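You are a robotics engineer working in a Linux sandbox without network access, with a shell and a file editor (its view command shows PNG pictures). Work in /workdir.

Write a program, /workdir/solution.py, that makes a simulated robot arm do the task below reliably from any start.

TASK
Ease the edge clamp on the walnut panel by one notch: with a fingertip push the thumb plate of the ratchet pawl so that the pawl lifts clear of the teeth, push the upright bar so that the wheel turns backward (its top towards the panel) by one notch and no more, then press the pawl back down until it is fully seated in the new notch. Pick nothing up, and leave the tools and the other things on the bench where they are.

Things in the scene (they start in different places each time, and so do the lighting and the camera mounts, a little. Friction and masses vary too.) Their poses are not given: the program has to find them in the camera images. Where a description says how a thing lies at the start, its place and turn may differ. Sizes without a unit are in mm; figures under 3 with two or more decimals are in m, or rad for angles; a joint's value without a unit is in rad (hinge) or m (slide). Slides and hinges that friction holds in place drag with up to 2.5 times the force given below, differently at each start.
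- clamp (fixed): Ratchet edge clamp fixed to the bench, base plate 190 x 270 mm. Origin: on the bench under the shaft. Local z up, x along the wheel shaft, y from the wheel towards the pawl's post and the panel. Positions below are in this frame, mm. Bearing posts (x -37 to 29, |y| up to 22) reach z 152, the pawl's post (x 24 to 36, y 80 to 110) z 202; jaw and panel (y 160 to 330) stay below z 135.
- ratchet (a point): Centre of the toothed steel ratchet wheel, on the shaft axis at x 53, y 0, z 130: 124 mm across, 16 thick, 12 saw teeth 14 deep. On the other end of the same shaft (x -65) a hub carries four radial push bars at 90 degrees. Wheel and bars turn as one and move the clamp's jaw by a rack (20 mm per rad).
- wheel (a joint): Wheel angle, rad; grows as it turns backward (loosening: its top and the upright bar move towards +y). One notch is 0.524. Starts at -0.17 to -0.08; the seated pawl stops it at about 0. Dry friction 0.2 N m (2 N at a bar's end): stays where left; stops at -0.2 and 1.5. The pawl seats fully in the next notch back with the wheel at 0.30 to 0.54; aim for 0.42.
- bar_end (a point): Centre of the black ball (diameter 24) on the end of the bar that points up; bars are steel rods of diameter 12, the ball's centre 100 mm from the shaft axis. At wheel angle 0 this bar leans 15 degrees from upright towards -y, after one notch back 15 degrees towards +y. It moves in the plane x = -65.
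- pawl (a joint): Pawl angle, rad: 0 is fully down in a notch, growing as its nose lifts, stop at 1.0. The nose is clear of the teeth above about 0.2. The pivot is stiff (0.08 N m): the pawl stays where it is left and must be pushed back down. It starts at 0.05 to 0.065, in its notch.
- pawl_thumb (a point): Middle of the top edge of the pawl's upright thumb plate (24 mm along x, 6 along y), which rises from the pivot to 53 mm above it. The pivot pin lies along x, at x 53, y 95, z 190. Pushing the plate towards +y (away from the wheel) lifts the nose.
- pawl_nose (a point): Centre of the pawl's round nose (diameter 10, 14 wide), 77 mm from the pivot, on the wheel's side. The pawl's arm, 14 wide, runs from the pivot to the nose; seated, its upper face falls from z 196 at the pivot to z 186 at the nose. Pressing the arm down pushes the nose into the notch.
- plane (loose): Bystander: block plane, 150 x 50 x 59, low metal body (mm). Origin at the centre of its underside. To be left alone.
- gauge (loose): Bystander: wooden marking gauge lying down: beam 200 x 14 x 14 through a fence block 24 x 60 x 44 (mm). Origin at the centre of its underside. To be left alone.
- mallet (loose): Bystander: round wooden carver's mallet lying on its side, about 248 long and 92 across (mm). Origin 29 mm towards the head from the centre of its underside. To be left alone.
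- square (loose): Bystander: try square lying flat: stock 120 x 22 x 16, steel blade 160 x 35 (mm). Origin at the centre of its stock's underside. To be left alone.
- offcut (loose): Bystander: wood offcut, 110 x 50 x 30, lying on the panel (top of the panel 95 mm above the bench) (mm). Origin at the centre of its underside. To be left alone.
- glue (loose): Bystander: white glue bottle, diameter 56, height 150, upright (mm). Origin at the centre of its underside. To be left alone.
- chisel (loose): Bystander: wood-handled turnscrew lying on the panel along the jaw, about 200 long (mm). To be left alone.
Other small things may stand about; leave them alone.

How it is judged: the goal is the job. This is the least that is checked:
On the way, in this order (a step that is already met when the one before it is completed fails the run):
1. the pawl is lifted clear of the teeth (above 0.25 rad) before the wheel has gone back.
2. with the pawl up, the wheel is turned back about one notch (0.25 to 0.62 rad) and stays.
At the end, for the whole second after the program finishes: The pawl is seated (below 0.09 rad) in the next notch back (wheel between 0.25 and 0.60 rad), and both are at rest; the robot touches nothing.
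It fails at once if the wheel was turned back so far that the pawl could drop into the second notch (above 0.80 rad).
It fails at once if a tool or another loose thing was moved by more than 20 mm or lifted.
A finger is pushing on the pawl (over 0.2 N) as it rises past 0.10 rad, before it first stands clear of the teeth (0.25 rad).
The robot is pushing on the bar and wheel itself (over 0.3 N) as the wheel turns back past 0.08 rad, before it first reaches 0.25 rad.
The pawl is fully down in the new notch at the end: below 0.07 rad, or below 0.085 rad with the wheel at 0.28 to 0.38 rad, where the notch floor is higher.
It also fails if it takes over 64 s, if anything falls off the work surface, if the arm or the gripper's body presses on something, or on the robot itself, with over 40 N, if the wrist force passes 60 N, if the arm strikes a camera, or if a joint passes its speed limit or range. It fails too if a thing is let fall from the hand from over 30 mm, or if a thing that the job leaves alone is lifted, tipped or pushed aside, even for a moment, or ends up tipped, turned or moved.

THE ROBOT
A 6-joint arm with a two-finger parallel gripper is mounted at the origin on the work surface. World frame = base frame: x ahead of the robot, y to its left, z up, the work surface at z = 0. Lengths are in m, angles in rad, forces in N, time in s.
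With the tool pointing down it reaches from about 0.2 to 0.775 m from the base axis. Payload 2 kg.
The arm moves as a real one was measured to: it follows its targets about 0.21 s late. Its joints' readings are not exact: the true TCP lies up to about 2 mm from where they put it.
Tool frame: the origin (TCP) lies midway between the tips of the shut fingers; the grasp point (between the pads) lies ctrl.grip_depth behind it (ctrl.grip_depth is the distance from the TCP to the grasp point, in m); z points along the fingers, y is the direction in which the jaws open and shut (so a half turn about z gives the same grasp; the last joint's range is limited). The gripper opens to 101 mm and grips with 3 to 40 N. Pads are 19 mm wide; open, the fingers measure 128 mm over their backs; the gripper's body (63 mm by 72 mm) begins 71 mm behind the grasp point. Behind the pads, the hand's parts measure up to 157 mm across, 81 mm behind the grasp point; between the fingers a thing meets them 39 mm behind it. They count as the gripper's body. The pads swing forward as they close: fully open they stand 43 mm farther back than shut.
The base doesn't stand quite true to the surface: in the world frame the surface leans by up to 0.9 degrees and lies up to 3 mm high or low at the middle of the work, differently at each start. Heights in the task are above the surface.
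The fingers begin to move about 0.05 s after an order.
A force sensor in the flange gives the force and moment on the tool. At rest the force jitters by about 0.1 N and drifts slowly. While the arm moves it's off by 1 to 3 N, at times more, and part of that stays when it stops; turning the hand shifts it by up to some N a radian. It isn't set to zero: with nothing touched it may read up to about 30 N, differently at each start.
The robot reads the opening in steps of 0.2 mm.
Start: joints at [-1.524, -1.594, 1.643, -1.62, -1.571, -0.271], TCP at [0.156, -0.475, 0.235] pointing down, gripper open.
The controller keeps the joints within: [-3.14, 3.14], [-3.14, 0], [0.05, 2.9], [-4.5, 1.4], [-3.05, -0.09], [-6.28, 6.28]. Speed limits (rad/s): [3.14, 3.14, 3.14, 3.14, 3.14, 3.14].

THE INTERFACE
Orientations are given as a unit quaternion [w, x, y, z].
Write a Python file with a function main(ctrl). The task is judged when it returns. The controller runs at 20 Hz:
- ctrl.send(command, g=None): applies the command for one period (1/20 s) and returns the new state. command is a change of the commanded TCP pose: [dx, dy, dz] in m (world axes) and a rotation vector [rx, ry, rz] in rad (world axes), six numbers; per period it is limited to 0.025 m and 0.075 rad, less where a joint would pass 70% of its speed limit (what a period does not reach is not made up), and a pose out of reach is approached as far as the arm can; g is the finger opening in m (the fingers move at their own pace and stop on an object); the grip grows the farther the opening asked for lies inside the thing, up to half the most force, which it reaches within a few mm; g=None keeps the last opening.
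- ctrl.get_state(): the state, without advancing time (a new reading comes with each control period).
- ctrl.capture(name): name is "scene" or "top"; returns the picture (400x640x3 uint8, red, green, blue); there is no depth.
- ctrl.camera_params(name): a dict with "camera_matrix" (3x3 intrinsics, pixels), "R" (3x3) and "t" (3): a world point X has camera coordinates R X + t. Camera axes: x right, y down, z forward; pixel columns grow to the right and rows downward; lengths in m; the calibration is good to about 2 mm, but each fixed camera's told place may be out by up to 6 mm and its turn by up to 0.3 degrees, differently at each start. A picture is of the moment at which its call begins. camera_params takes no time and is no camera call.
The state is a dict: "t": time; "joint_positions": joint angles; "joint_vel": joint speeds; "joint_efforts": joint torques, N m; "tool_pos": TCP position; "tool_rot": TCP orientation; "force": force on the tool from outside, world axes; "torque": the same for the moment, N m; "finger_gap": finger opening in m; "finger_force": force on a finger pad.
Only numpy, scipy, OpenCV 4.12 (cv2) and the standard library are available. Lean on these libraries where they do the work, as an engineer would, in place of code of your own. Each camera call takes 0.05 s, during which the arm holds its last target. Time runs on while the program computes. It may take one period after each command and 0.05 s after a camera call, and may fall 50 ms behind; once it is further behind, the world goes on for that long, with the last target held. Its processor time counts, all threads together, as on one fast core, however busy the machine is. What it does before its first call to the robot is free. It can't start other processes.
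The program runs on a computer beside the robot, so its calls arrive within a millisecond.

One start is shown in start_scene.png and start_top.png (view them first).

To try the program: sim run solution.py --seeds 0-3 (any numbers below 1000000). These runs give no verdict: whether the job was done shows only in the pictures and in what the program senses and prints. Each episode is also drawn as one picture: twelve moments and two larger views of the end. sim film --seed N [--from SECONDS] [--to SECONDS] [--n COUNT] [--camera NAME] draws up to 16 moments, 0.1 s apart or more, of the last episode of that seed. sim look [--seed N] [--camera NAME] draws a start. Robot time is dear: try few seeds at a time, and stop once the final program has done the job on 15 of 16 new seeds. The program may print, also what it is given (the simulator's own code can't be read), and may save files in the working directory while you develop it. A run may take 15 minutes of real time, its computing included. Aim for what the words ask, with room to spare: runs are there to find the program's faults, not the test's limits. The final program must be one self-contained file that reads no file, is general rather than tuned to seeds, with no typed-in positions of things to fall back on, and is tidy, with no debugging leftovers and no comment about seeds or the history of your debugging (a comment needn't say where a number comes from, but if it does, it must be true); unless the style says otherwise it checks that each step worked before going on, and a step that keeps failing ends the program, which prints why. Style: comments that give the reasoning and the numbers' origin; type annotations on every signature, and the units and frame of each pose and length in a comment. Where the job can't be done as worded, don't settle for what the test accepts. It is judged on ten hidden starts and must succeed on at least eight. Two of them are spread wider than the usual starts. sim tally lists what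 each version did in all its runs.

View /workdir/start_scene.png

View /workdir/start_top.png

```bash
cd /workdir; ls -la; sim --help; nproc; python3 -c "import numpy,scipy,cv2;print(numpy.__version__,scipy.__version__,cv2.__version__)"
```

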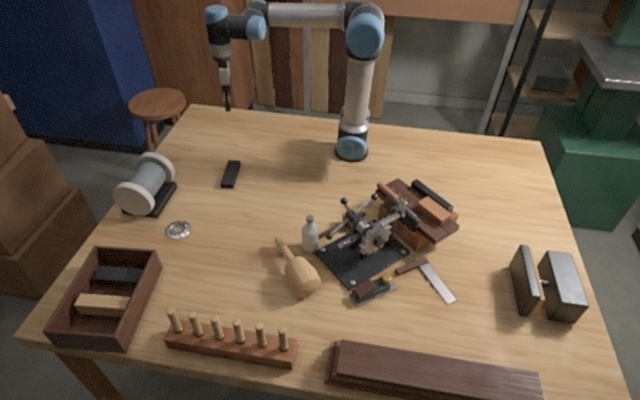

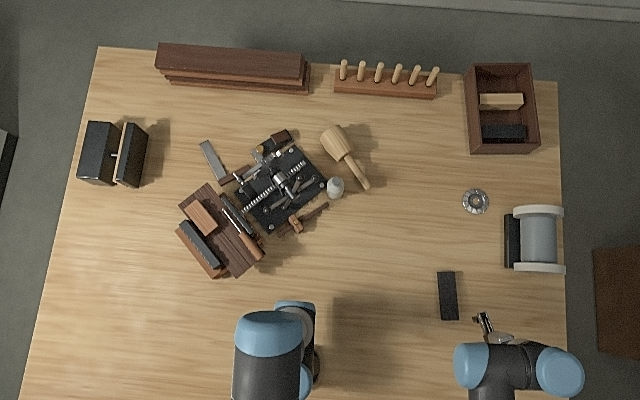

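```text
total 756
drwxr-xr-x  3 agent agent   4096 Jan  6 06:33 .
drwxr-xr-x 23 root  root    4096 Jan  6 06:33 ..
drwxr-xr-x  2 agent agent   4096 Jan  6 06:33 pics
-rw-r--r--  1 agent agent 352800 Jan  1  1970 start_scene.png
-rw-r--r--  1 agent agent 403572 Jan  1  1970 start_top.png
usage: sim [-h] {run,look,film,tally} ...

positional arguments:
  {run,look,film,tally}

options:
  -h, --help            show this help message and exit
4
2.3.5 1.16.1 4.12.0
```

```bash
cd /workdir; sim run --help; sim look --help; sim film --help; ls pics; cat > cap.py <<'E'
import numpy as np, pickle, os, time
def main(ctrl):
    d={}
    for n in ("scene","top"):
        d[n]=[ctrl.capture(n) for _ in range(4)]
        d[n+"_p"]=ctrl.camera_params(n)
    d["s"]=ctrl.get_state()
    print(d["scene_p"],d["top_p"],d["s"],ctrl.grip_depth, [a for a in dir(ctrl) if a[0]!='_'])
    os.makedirs("data",exist_ok=True)
    pickle.dump(d,open("data/c_%d.pkl"%time.time_ns(),"wb"))
E
sim run cap.py --seeds 0; ls data pics
```

```text
usage: sim run [-h] [--seeds SEEDS] [--film] program

positional arguments:
  program

options:
  -h, --help     show this help message and exit
  --seeds SEEDS
  --film
usage: sim look [-h] [--seed SEED] [--camera CAMERA]

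options:
  -h, --help       show this help message and exit
  --seed SEED
  --camera CAMERA
usage: sim film [-h] [--seed SEED] [--from START] [--to STOP] [--n N]
                [--camera CAMERA]

options:
  -h, --help       show this help message and exit
  --seed SEED
  --from START
  --to STOP
  --n N
  --camera CAMERA
seed 0: ran (1.7 s)
  peaks (forces smoothed over 0.04 s; joint_speed as a share of its limit): {'wrist_N': 0.04, 'joint_speed': 0.0}
  printed:
    {'camera_matrix': array([[415.16106276,   0.        , 320.3392644 ],
           [  0.        , 415.16106276, 202.83746758],
           [  0.        ,   0.        ,   1.        ]]), 'R': array([[-0.15552112,  0.98771815,  0.01503435],
           [ 0.69890734,  0.12077654, -0.70494082],
           [-0.69809864, -0.09912557, -0.70910676]]), 't': array([ 0.11919972, -0.233176  ,  1.84830894])} {'camera_matrix': array([[389.86270788,   0.        , 321.52979951],
           [  0.        , 389.86270788, 200.20204033],
           [  0.        ,   0.        ,   1.        ]]), 'R': array([[-0.02440616, -0.99964604, -0.0105897 ],
           [-0.97492339,  0.02614371, -0.22099975],
           [ 0.22119838,  0.00493039, -0.97521637]]), 't': array([-0.04839932,  0.53629385,  1.18522675])} {'t': 0.4, 'joint_positions': array([-1.5243  , -1.5939  ,  1.6434  , -1.620312, -1.570812, -0.271296]), 'joint_vel': array([ 0.00010664, -0.00095034,  0.00022546,  0.00044399, -0.00047719,
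            0.00018767]), 'joint_efforts': array([-1.25178886e-01, -2.11993290e+01, -2.25442309e+01, -2.42047068e+00,
           -7.32395811e-03, -4.45736440e-03]), 'tool_pos': array([ 0.15623949, -0.47495826,  0.23499507]), 'tool_rot': array([ 1.10126958e-05,  8.10083389e-01, -5.86314679e-01, -1.24306447e-06]), 'force': array([  7.86633942,  15.22955106, -25.16957332]), 'torque': array([ 0.50637847, -0.02554981,  0.14079558]), 'finger_force': 0.0, 'finger_gap': 0.10074000000000001} 0.015 ['Unreachable', 'camera_params', 'capture', 'get_state', 'grip_depth', 'send']
1 run
data:
c_1799217228098561442.pkl

pics:
```

```bash
cd /workdir; sed -i '/print(/d' cap.py; sim run cap.py --seeds 1-7 | tail -3; ls data pics; cat > view.py <<'E'
import pickle,glob,cv2,numpy as np
fs=sorted(glob.glob("data/c_*.pkl"))
rows=[]
for f in fs:
    d=pickle.load(open(f,'rb'))
    rows.append(np.hstack([d['scene'][0],d['top'][0]]))
    for n in('scene','top'):
        p=d[n+'_p'];print(n,(-p['R'].T@p['t']).round(3),p['camera_matrix'][0,0].round(1), np.std(np.array(d[n],float),axis=0).mean().round(2),end=' | ')
    print()
cv2.imwrite("a.png",np.vstack(rows[:4])[...,::-1]);cv2.imwrite("b.png",np.vstack(rows[4:8])[...,::-1])
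E
python3 view.py; sim look --seed 0
```

View /workdir/a.png

View /workdir/b.png

```text
seed 7: ran (1.7 s)
  peaks (forces smoothed over 0.04 s; joint_speed as a share of its limit): {'wrist_N': 0.03, 'joint_speed': 0.0}
7 run
data:
c_1799217228098561442.pkl
c_1799217243419879952.pkl
c_1799217243607789711.pkl
c_1799217243856520183.pkl
c_1799217243880891498.pkl
c_1799217250098248193.pkl
c_1799217250103416076.pkl
c_1799217250119758305.pkl

pics:
scene [1.472 0.094 1.144] 415.2 1.45 | top [ 0.259 -0.068  1.274] 389.9 2.2 | 
scene [1.488 0.083 1.09 ] 415.2 1.42 | top [ 0.258 -0.046  1.295] 389.9 2.31 | 
scene [1.473 0.089 1.141] 415.2 1.56 | top [ 0.247 -0.052  1.292] 389.9 2.37 | 
scene [1.488 0.098 1.13 ] 415.2 1.53 | top [ 0.25  -0.044  1.296] 389.9 2.59 | 
scene [1.498 0.122 1.121] 415.2 1.45 | top [ 0.254 -0.057  1.301] 389.9 2.34 | 
scene [1.458 0.073 1.111] 415.2 1.48 | top [ 0.229 -0.072  1.276] 389.9 2.26 | 
scene [1.478 0.076 1.127] 415.2 1.44 | top [ 0.252 -0.052  1.283] 389.9 2.52 | 
scene [1.485 0.094 1.126] 415.2 1.57 | top [ 0.293 -0.065  1.29 ] 389.9 2.47 | 
picture: /workdir/pics/look_1.png
```

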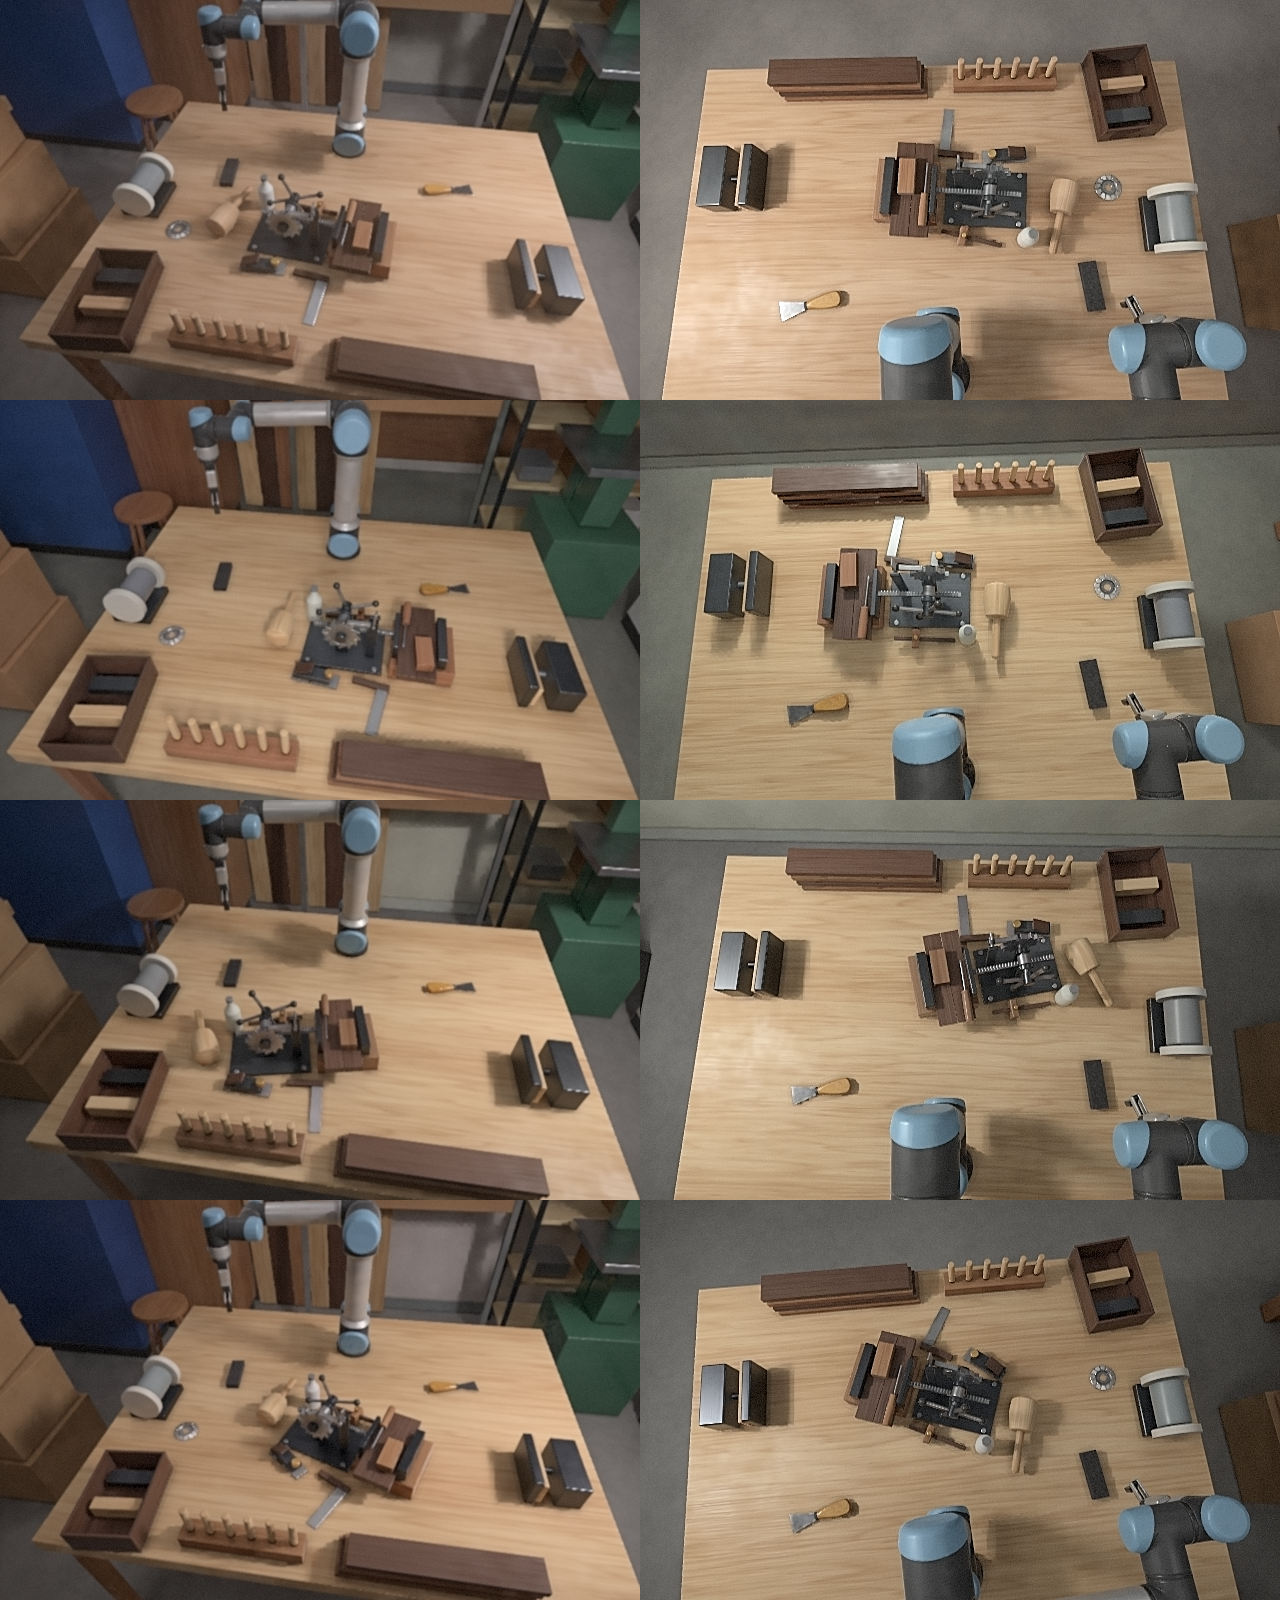

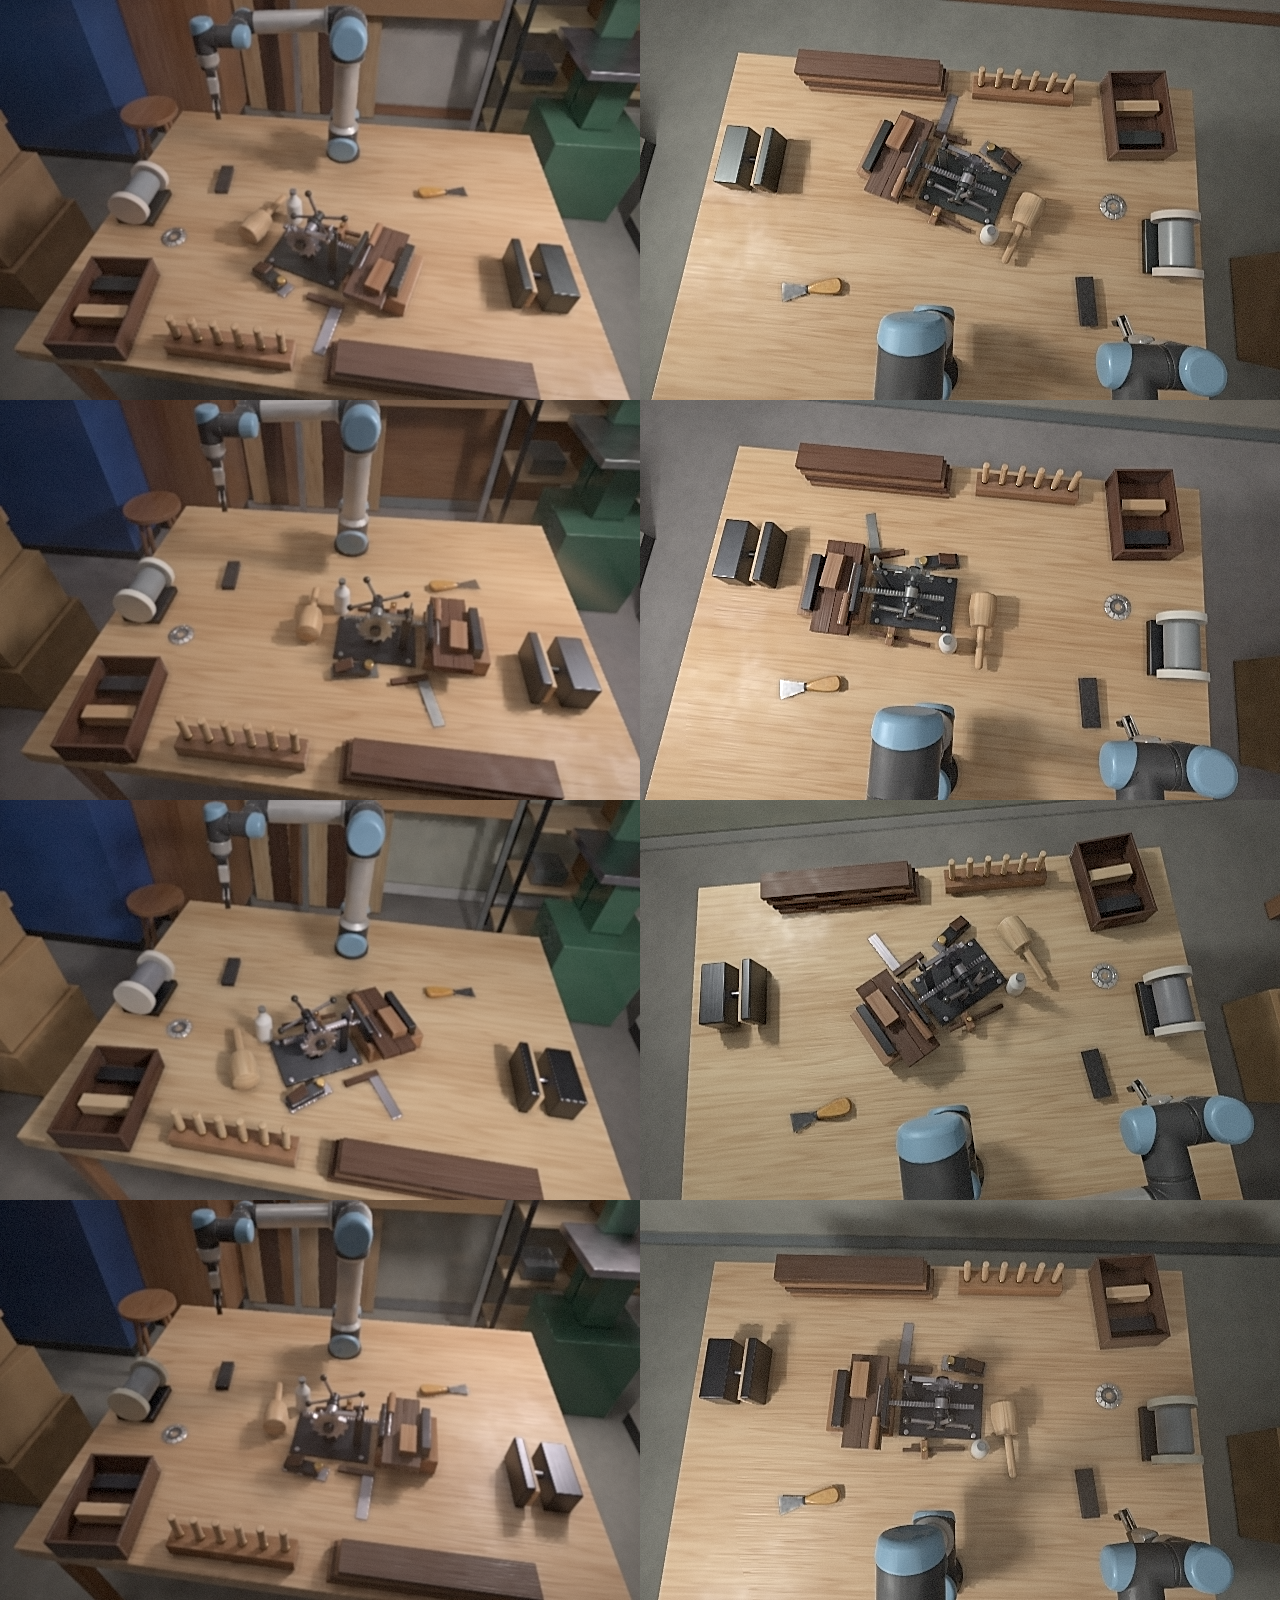

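```bash
cd /workdir; cat > view2.py <<'E'
import pickle,glob,cv2,numpy as np
fs=sorted(glob.glob("data/c_*.pkl"))
cs={0:((300,225),(330,190)),6:((330,230),(310,180)),5:((385,220),(260,195))}
rows=[]
for i,c in cs.items():
    d=pickle.load(open(fs[i],'rb'));r=[]
    for n,(u,v) in zip(('scene','top'),c):
        im=np.mean(d[n],0)[v-55:v+55,u-70:u+70]
        im=255*(im/255)**0.7
        r.append(cv2.resize(im,None,fx=6,fy=6,interpolation=cv2.INTER_CUBIC))
    rows.append(np.hstack(r))
cv2.imwrite("a.png",np.clip(np.vstack(rows),0,255).astype('u1')[...,::-1])
E
python3 view2.py
```

View /workdir/a.png

View /workdir/pics/look_1.png

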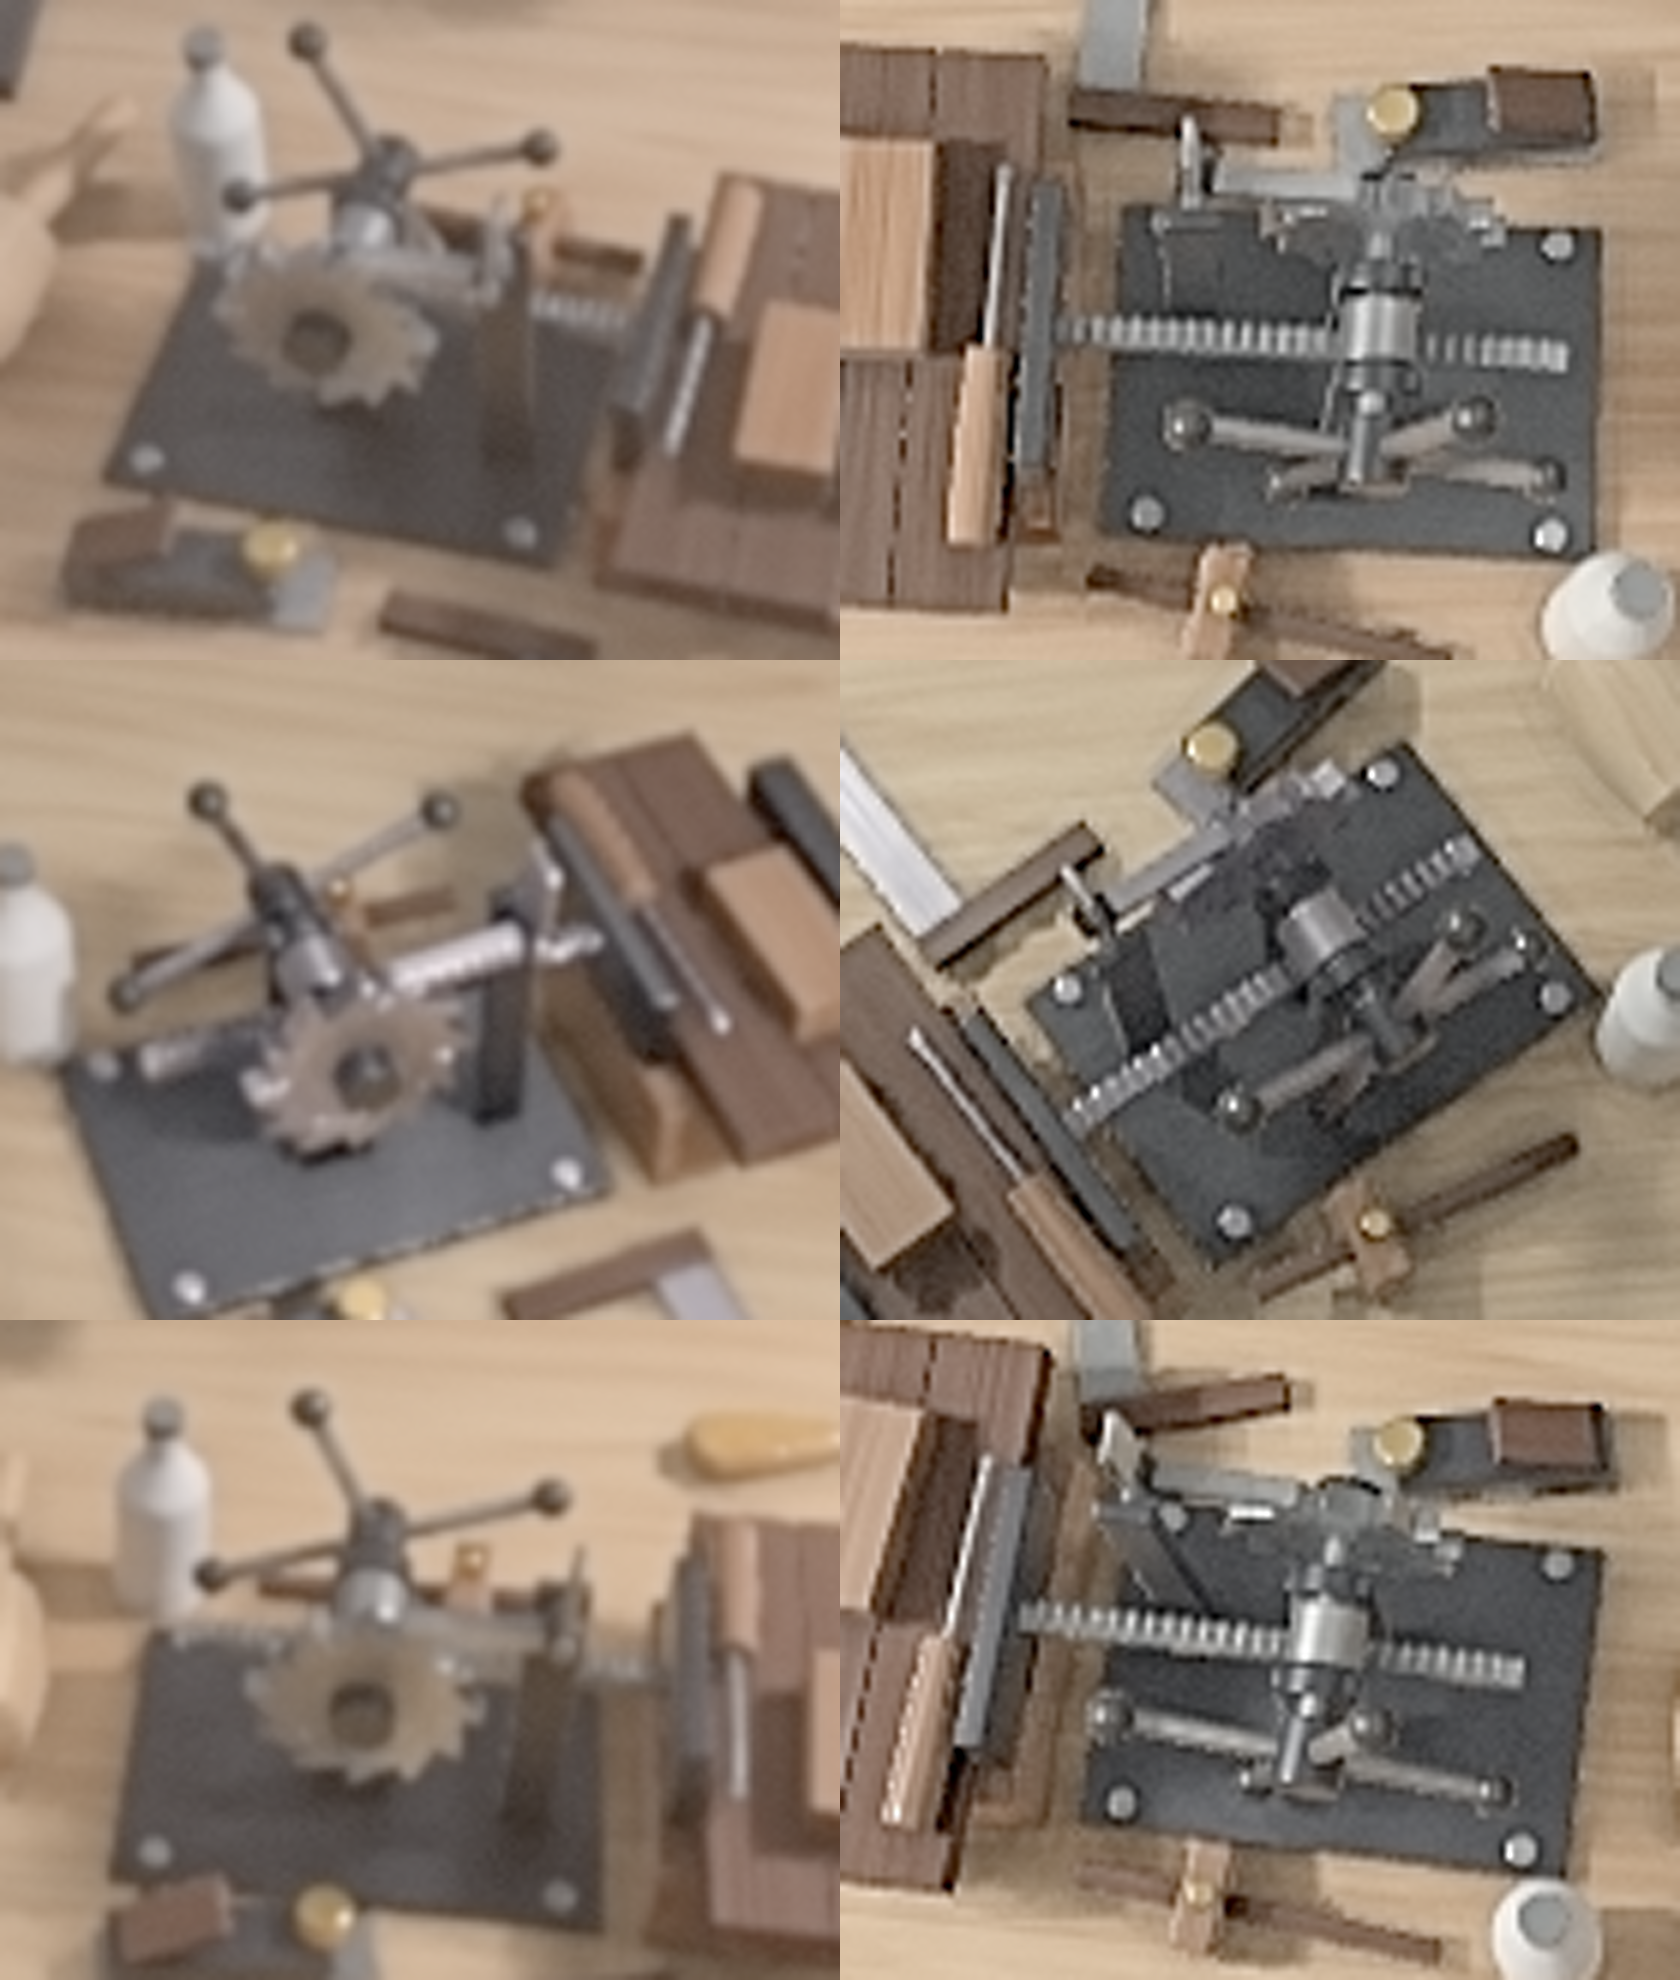

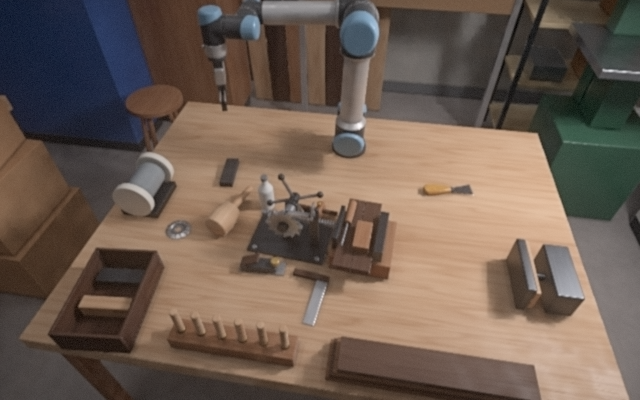

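```bash
cd /workdir; cat > tri.py <<'E'
import pickle,glob,cv2,numpy as np
from scipy.optimize import least_squares
fs=sorted(glob.glob("data/c_*.pkl"))
cs={0:((300,225),(330,190)),6:((330,230),(310,180)),5:((385,220),(260,195))}
# bolts order: (+x,-y),(+x,+y),(-x,+y),(-x,-y); balls: up,+y,-y ; corners the same order as bolts
obs={0:dict(scene=dict(b0=(147,458),b1=(518,531),k0=(305,42),k1=(540,147),k3=(238,195),c0=(103,482),c1=(552,570)),top=dict(b0=(1557,245),b2=(1147,513),b3=(1550,537),k0=(1472,418),k1=(1188,425),k3=(1548,475),c0=(1603,228),c1=(1120,205),c2=(1100,535))),
6:dict(scene=dict(b0=(188,1288),b1=(566,1172),b3=(103,1064),k0=(205,803),k1=(438,810),k3=(125,992),c1=(612,1188)),top=dict(b0=(1382,773),b1=(1067,990),b2=(1235,1221),b3=(1555,996),k0=(1465,930),k1=(1238,1112),k3=(1525,945),c0=(1402,738),c2=(1218,1268),c1=(1025,995))),
5:dict(scene=dict(b0=(155,1852),b1=(559,1896),k0=(311,1407),k1=(551,1498),k3=(211,1576),c1=(603,1930)),top=dict(b0=(1558,1564),b1=(1174,1518),b2=(1122,1803),b3=(1521,1851),k0=(1373,1726),k1=(1111,1715),k3=(1493,1790),c0=(1606,1550),c2=(1078,1822)))}
D={i:pickle.load(open(fs[i],'rb')) for i in cs}
def res(p):
    g=p[:10];r=[]
    for j,i in enumerate(cs):
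        x,y,yaw,w,z,*o=p[10+j*9:19+j*9]
        R=np.array([[np.cos(yaw),-np.sin(yaw),0],[np.sin(yaw),np.cos(yaw),0],[0,0,1]])
        for ci,n in enumerate(('scene','top')):
            P=D[i][n+'_p']
            for k,(u,v) in obs[i][n].items():
                u=(u-840*ci+.5)/6-.5+cs[i][ci][0]-70;v=(v-660*j+.5)/6-.5+cs[i][ci][1]-55
                m=int(k[1])
                if k[0]=='k':
                    a=w-np.radians(15)+m*np.pi/2;X=[-.065,.1*np.sin(a),.13+.1*np.cos(a)]
                else:
                    h=g[:5] if k[0]=='b' else g[5:]
                    X=[h[0] if m<2 else h[1],h[2] if m in(0,3) else h[3],h[4]]
                q=P['camera_matrix']@(P['R']@(R@X+[x,y,z])+P['t'])
                r+=list(q[:2]/q[2]+o[2*ci:2*ci+2]-[u,v])
        r+=list(np.array(o)*.2)+[z*100]
    return np.array(r)
p0=[.08,-.08,-.12,.12,.01]*2+[.55,0,0,-.1,0,0,0,0,0]*3
s=least_squares(res,p0);np.set_printoptions(suppress=True,precision=4,linewidth=150)
print(s.x[:10]);print(s.x[10:].reshape(3,9));print(s.fun.std(),abs(s.fun).max())
E
python3 tri.py
```

```text
[ 0.0818 -0.0819 -0.1033  0.1165  0.0149  0.0953 -0.0943 -0.1275  0.1402  0.007 ]
[[ 0.5473 -0.1461 -0.0776 -0.1615  0.0039  0.309  -2.3724  0.2295 -1.1129]
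 [ 0.6052 -0.0621  0.5261 -0.1687 -0.003  -1.0821 -0.2019 -0.2584 -1.0771]
 [ 0.5205  0.1205 -0.0163 -0.1812  0.0031  1.0055 -0.17    1.0072 -1.4665]]
0.2886034443577673 0.8455068211785317
```

```bash
cd /workdir; cat > vis.py <<'E'
from __future__ import annotations
from dataclasses import dataclass
import cv2, numpy as np
from scipy import ndimage
from scipy.optimize import least_squares
from scipy.spatial.transform import Rotation

PLATE_HALF = np.array([0.095, 0.135]); PLATE_MID_Y = 0.006; PLATE_TOP=0.012
BOLTS = np.array([[x, y, 0.015] for x in (-0.082, 0.082) for y in (-0.1035, 0.1165)])
BAR_X, SHAFT_Z, BAR_LENGTH, BAR_LEAN = -0.065, 0.130, 0.100, np.radians(15)

@dataclass
class View:
    image: np.ndarray
    matrix: np.ndarray
    def project(self, points):
        q = points @ self.matrix[:, :3].T + self.matrix[:, 3]
        return q[..., :2] / q[..., 2:]
    def sample(self, layer, points):
        uv = self.project(points)
        return ndimage.map_coordinates(layer, [uv[..., 1], uv[..., 0]], order=1, mode="nearest")
    @property
    def brightness(self):
        return np.log(self.image.mean(axis=2) + 10.0)

@dataclass
class Frame:
    origin: np.ndarray
    yaw: float
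    @property
    def rot(self): return Rotation.from_euler("z", self.yaw).as_matrix()
    def to_world(self, p): return np.asarray(p) @ self.rot.T + self.origin

def ball_centres(wheel):
    a = np.asarray(wheel)[..., None] - BAR_LEAN + np.array([0, 1, -1]) * np.pi / 2
    return np.stack([np.full_like(a, BAR_X), BAR_LENGTH * np.sin(a), SHAFT_Z + BAR_LENGTH * np.cos(a)], -1)

def find_plate(views):
    cell = 0.005
    xs, ys = np.arange(0.1, 1.05, cell), np.arange(-0.65, 0.65, cell)
    grid = np.stack(np.meshgrid(xs, ys, [PLATE_TOP], indexing="ij"), -1)[:, :, 0]
    grey = np.zeros(grid.shape[:2], np.float32)
    for v in views:
        warmth = v.sample((v.image[..., 0] - v.image[..., 2]) / (v.image.sum(axis=2) + 30), grid)
        light = v.sample(v.brightness, grid)
        grey += np.clip((np.median(warmth) - warmth) / 0.08, 0, 1) * np.clip((np.median(light) - light) / 0.4, 0, 1)
    k = np.arange(-42, 43) * cell
    offs = np.stack(np.meshgrid(k, k, indexing="ij"), -1)
    best = (-np.inf,)
    for yaw in np.radians(np.arange(-90, 90, 2)):
        out = (np.abs(offs @ Frame(0, yaw).rot[:2, :2]) - PLATE_HALF).max(-1)
        inside, rim, ring = out < 0, (out<0)&(out>-0.025), (out >= 0) & (out < 0.025)
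        kernel = (inside / inside.sum()+rim/rim.sum())/2 - ring / ring.sum()
        score = cv2.filter2D(grey, -1, kernel.astype(np.float32))
        i = np.unravel_index(score.argmax(), score.shape)
        if score[i] > best[0]: best = (score[i], grid[i] * [1, 1, 0], yaw)
    sc, mid, yaw = best
    panel = np.array([[x, y, 0.095] for x in np.linspace(-.1, .1, 11) for y in np.linspace(0.2, 0.3, 6)])
    frames = [Frame(Frame(mid, a).to_world([0, -PLATE_MID_Y, 0]), a) for a in (yaw, yaw + np.pi)]
    l=[sum(np.median(v.sample(v.brightness, f.to_world(panel))) for v in views) for f in frames]
    print('score %.2f'%sc, np.round(l,2),end=' ')
    return frames[int(np.argmin(l))]

def bolt_map(v):
    hat = cv2.morphologyEx(cv2.GaussianBlur(v.brightness,(0,0),0.7), cv2.MORPH_TOPHAT, cv2.getStructuringElement(cv2.MORPH_ELLIPSE, (7, 7)))
    return cv2.GaussianBlur(hat, (0, 0), 1.2)
def ball_map(v):
    b = v.brightness
    return cv2.GaussianBlur(b, (0, 0), 4.0) - cv2.GaussianBlur(b, (0, 0), 2.2)

def peak(layer, uv, r):
    k = np.arange(-r, r + .01, 0.1)
    du, dv = np.meshgrid(k, k)
    z = cv2.remap(layer.astype(np.float32), (uv[0] + du).astype('f4'), (uv[1] + dv).astype('f4'), cv2.INTER_CUBIC)
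    i = np.unravel_index(z.argmax(), z.shape)
    edge = max(abs(du[i]), abs(dv[i])) > r - 0.15
    return uv + [du[i], dv[i]], 0.0 if edge else z[i]

def load(f):
    import pickle
    d=pickle.load(open(f,'rb'))
    return [View(np.mean(d[n],0).astype('f4'), d[n+'_p']['camera_matrix']@np.c_[d[n+'_p']['R'],d[n+'_p']['t']]) for n in('scene','top')]
if __name__=="__main__":
    import glob,time
    tiles=[]
    for f in sorted(glob.glob("data/c_*.pkl")):
        vs=load(f);t=time.time();F=find_plate(vs);print(F.origin.round(3),np.degrees(F.yaw).round(1),round(time.time()-t,2))
        row=[]
        for v in vs:
            c=v.project(F.to_world([0,0,.08])).astype(int)-[60,55];S=4
            im=cv2.resize(v.image[c[1]:c[1]+110,c[0]:c[0]+120],None,fx=S,fy=S,interpolation=cv2.INTER_CUBIC).clip(0,255).astype('u1')
            for pts,m in((BOLTS,bolt_map(v)),(ball_centres(-.125),ball_map(v))):
                for uv in v.project(F.to_world(pts)):
                    p,s=peak(m,uv,4)
                    cv2.circle(im,tuple(((uv-c+.5)*S).astype(int)),2,(255,0,0),-1)
                    q=tuple(((p-c+.5)*S).astype(int));cv2.circle(im,q,2,(0,255,0),-1);cv2.putText(im,'%.2f'%s,q,0,.5,(0,255,255))
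            row.append(im)
        tiles.append(np.hstack(row))
    cv2.imwrite('a.png',np.vstack([np.hstack(tiles[i:i+2]) for i in range(0,8,2)])[...,::-1])
E
python3 vis.py
```

View /workdir/a.png

```text
score 1.06 [9.07 9.77] [ 0.549 -0.146  0.   ] -6.0 0.3
score 1.17 [ 8.87 10.16] [0.555 0.049 0.   ] -2.0 0.3
score 1.17 [8.88 9.64] [ 0.636 -0.226  0.   ] 12.0 0.32
score 1.20 [8.84 9.78] [ 0.548 -0.051  0.   ] -18.0 0.32
score 1.17 [9.2  9.73] [ 0.588 -0.051  0.   ] -18.0 0.3
score 1.18 [9.09 9.82] [0.52  0.119 0.   ] 0.0 0.3
score 1.32 [8.8  9.97] [ 0.608 -0.06   0.   ] 30.0 0.3
score 1.22 [9.29 9.64] [ 0.52  -0.001  0.   ] 0.0 0.29
```

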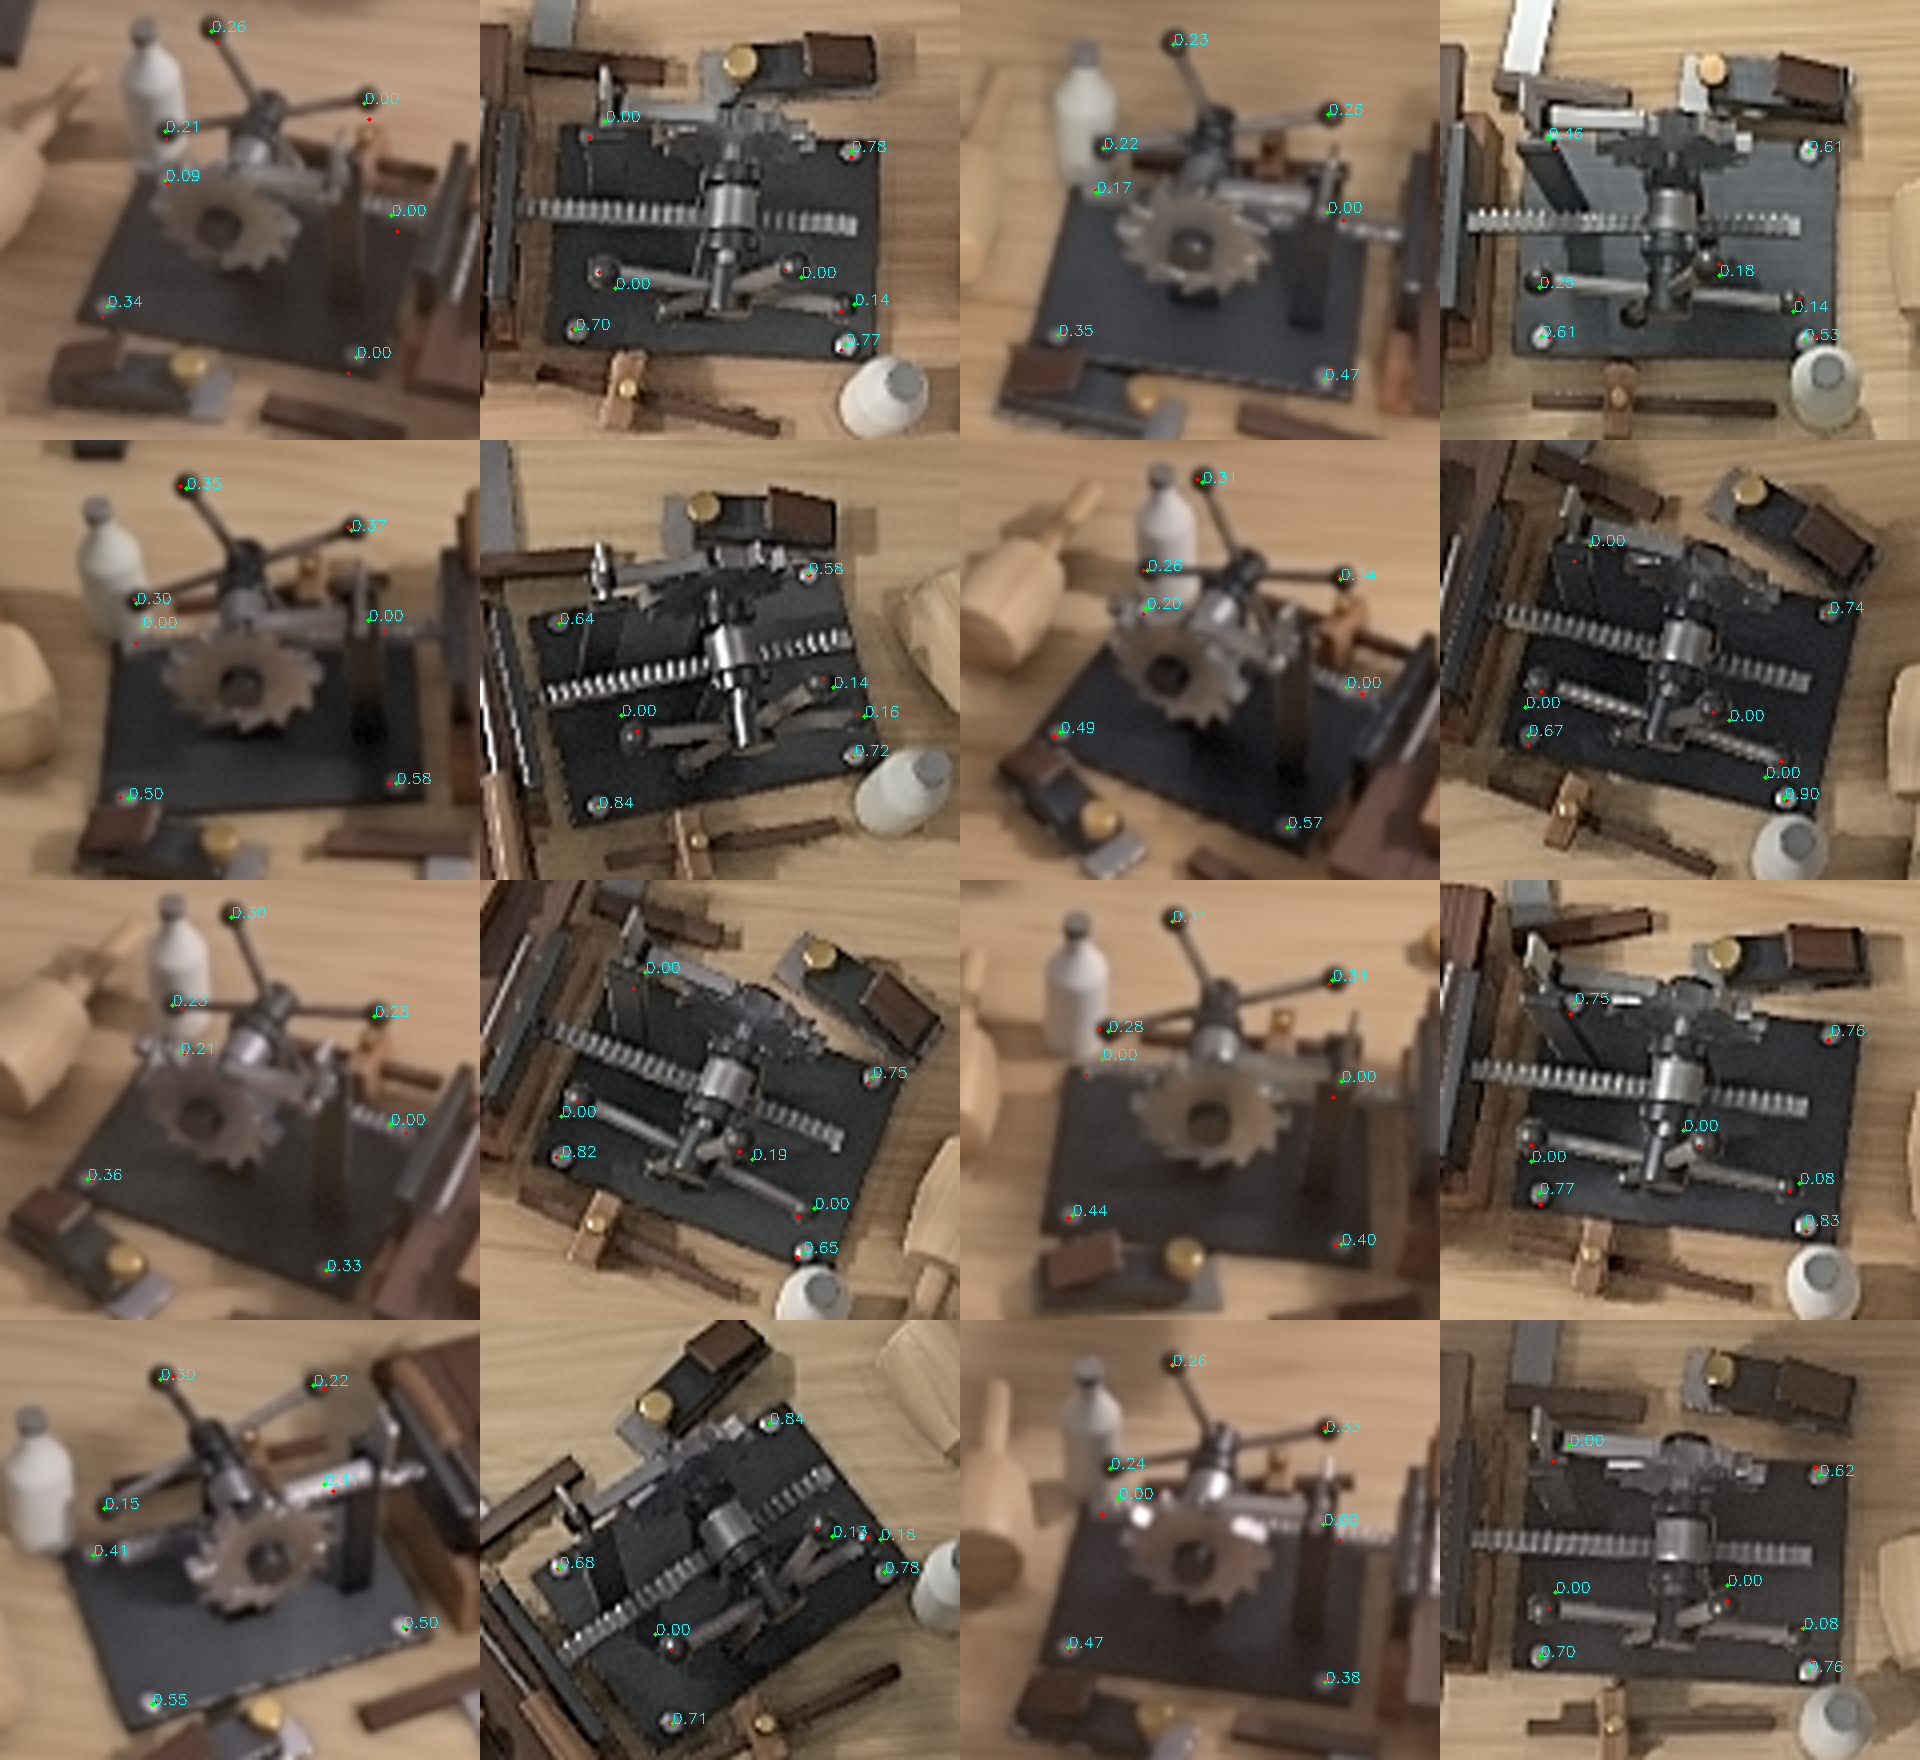

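```bash
cd /workdir; python3 - <<'E'
s=open('vis.py').read()
s=s[:s.index('def load(f)')]+'''
def fit(views, F):
    scene, top = views
    maps=[bolt_map(top), bolt_map(scene), ball_map(scene)]
    def predict(p):
        f=Frame(p[:3],p[3])
        return [top.project(f.to_world(BOLTS))+p[5:7], scene.project(f.to_world(BOLTS[2:]))+p[7:9], scene.project(f.to_world(ball_centres(p[4])))+p[7:9]]
    p=np.r_[F.origin,F.yaw,-0.125,np.zeros(4)]
    for r in (5.5,2.5):
        found=[peak(m,uv,r) for m,uvs in zip(maps,predict(p)) for uv in uvs]
        uv=np.array([f[0] for f in found]);ok=np.array([f[1] for f in found])>0.12
        def res(q):
            return np.r_[((np.vstack(predict(q))-uv)[ok]/0.4).ravel()]
        def tot(q):
            e=res(q)
            return np.r_[np.sign(e)*np.sqrt(2*np.log1p(e*e/2)),q[5:]/1.3,q[2]/0.003]
        p=least_squares(tot,p,x_scale=[.003]*3+[.02,.02]+[1]*4).x
    e=np.linalg.norm(np.vstack(predict(p))-uv,axis=1)
    return p,np.where(ok,e,np.nan),uv
'''+s[s.index('def load(f)'):s.index('if __name')]+'''
if __name__=="__main__":
    import glob
    np.set_printoptions(suppress=True,precision=3,linewidth=200)
    for f in sorted(glob.glob("data/c_*.pkl")):
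        vs=load(f);p,e,_=fit(vs,find_plate(vs));print(p,e.round(1))
'''
open('vis.py','w').write(s)
E
python3 vis.py
cat > e1.py <<'E'
import numpy as np, pickle
from scipy.spatial.transform import Rotation as Ro
def main(ctrl):
    s=ctrl.get_state();log=[]
    st={'p':s['tool_pos'].copy(),'R':Ro.from_quat(s['tool_rot'],scalar_first=True)}
    def send(d,r=np.zeros(3)):
        s=ctrl.send(np.r_[d,r],g=0.0);st['p']=st['p']+d;st['R']=Ro.from_rotvec(r)*st['R']
        log.append(np.r_[s['t'],st['p'],s['tool_pos'],s['force'],s['torque'],s['finger_gap'],s['finger_force']])
    def move(p,yaw,T):
        R=Ro.from_euler('z',yaw)*Ro.from_euler('x',np.pi);d=np.array(p)-st['p'];r=(R*st['R'].inv()).as_rotvec()
        u=np.linspace(0,1,int(T*20)+1);u=np.diff(u**3*(10-15*u+6*u*u))
        for k in u: send(d*k,r*k)
    def wait(n):
        for _ in range(n): send(np.zeros(3))
    ims=[]
    move([.6,0,.45],-np.pi/2,3);wait(15);ims.append(np.mean([ctrl.capture('scene') for _ in range(3)],0))
    move([.6,0,.45],0,2);wait(15);ims.append(np.mean([ctrl.capture('scene') for _ in range(3)],0))
    for v in (.005,.02):
        for ax in (1,2):
            for _ in range(20): send(np.eye(3)[ax]*v/20)
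            wait(12)
    pickle.dump((np.array(log),ims,ctrl.camera_params('scene')),open('e1.pkl','wb'))
E
sim run e1.py --seeds 1; python3 -c "import matplotlib;print(matplotlib.__version__)"
```

```text
score 1.06 [9.07 9.77] [ 0.545 -0.147  0.002 -0.079 -0.169 -0.122 -1.987  0.16  -1.87 ] [0.1 0.2 0.4 0.5 0.6 1.  0.3 0.5 0.4]
score 1.17 [ 8.87 10.16] [ 0.557  0.05  -0.002 -0.057 -0.12  -1.378  0.781 -1.376  1.117] [0.2 0.2 0.3 2.2 0.5 0.3 0.4 0.3 0.3]
score 1.17 [8.88 9.64] [ 0.634 -0.224 -0.001  0.224 -0.106  0.624 -0.4    0.467  0.766] [0.1 0.4 0.4 0.2 0.5 0.1 0.1 0.7 0.4]
score 1.20 [8.84 9.78] [ 0.549 -0.05  -0.001 -0.337 -0.124  0.491 -1.083  0.733 -0.089] [0.1 0.2 0.1 nan 0.9 1.  0.7 0.8 0.2]
score 1.17 [9.2  9.73] [ 0.589 -0.055 -0.    -0.297 -0.077 -0.132 -0.634 -0.151 -0.418] [0.1 0.2 0.2 nan 0.5 0.7 0.3 0.2 0.2]
score 1.18 [9.09 9.82] [ 0.523  0.121  0.    -0.018 -0.192  0.642 -1.194  0.695 -0.925] [0.1 0.1 0.2 0.3 0.3 0.7 0.2 0.6 0.1]
score 1.32 [8.8  9.97] [ 0.609 -0.063 -0.     0.529 -0.176 -0.595  0.448 -0.735 -0.203] [0.4 0.2 0.3 0.5 0.8 0.8 0.1 0.6 0.6]
score 1.22 [9.29 9.64] [ 0.516 -0.001 -0.001 -0.029 -0.131 -0.084  0.074 -0.229  0.689] [0.2 0.2 0.3 nan 0.3 0.6 0.6 0.3 0.3]
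seed 1: ran (14.5 s)
  peaks (forces smoothed over 0.04 s; joint_speed as a share of its limit): {'wrist_N': 0.52, 'joint_speed': 0.45}
seed 1 drawn, picture: /workdir/pics/film_9_1.png
1 run
Traceback (most recent call last):
  File "<string>", line 1, in <module>
    import matplotlib;print(matplotlib.__version__)
    ^^^^^^^^^^^^^^^^^
ModuleNotFoundError: No module named 'matplotlib'
```

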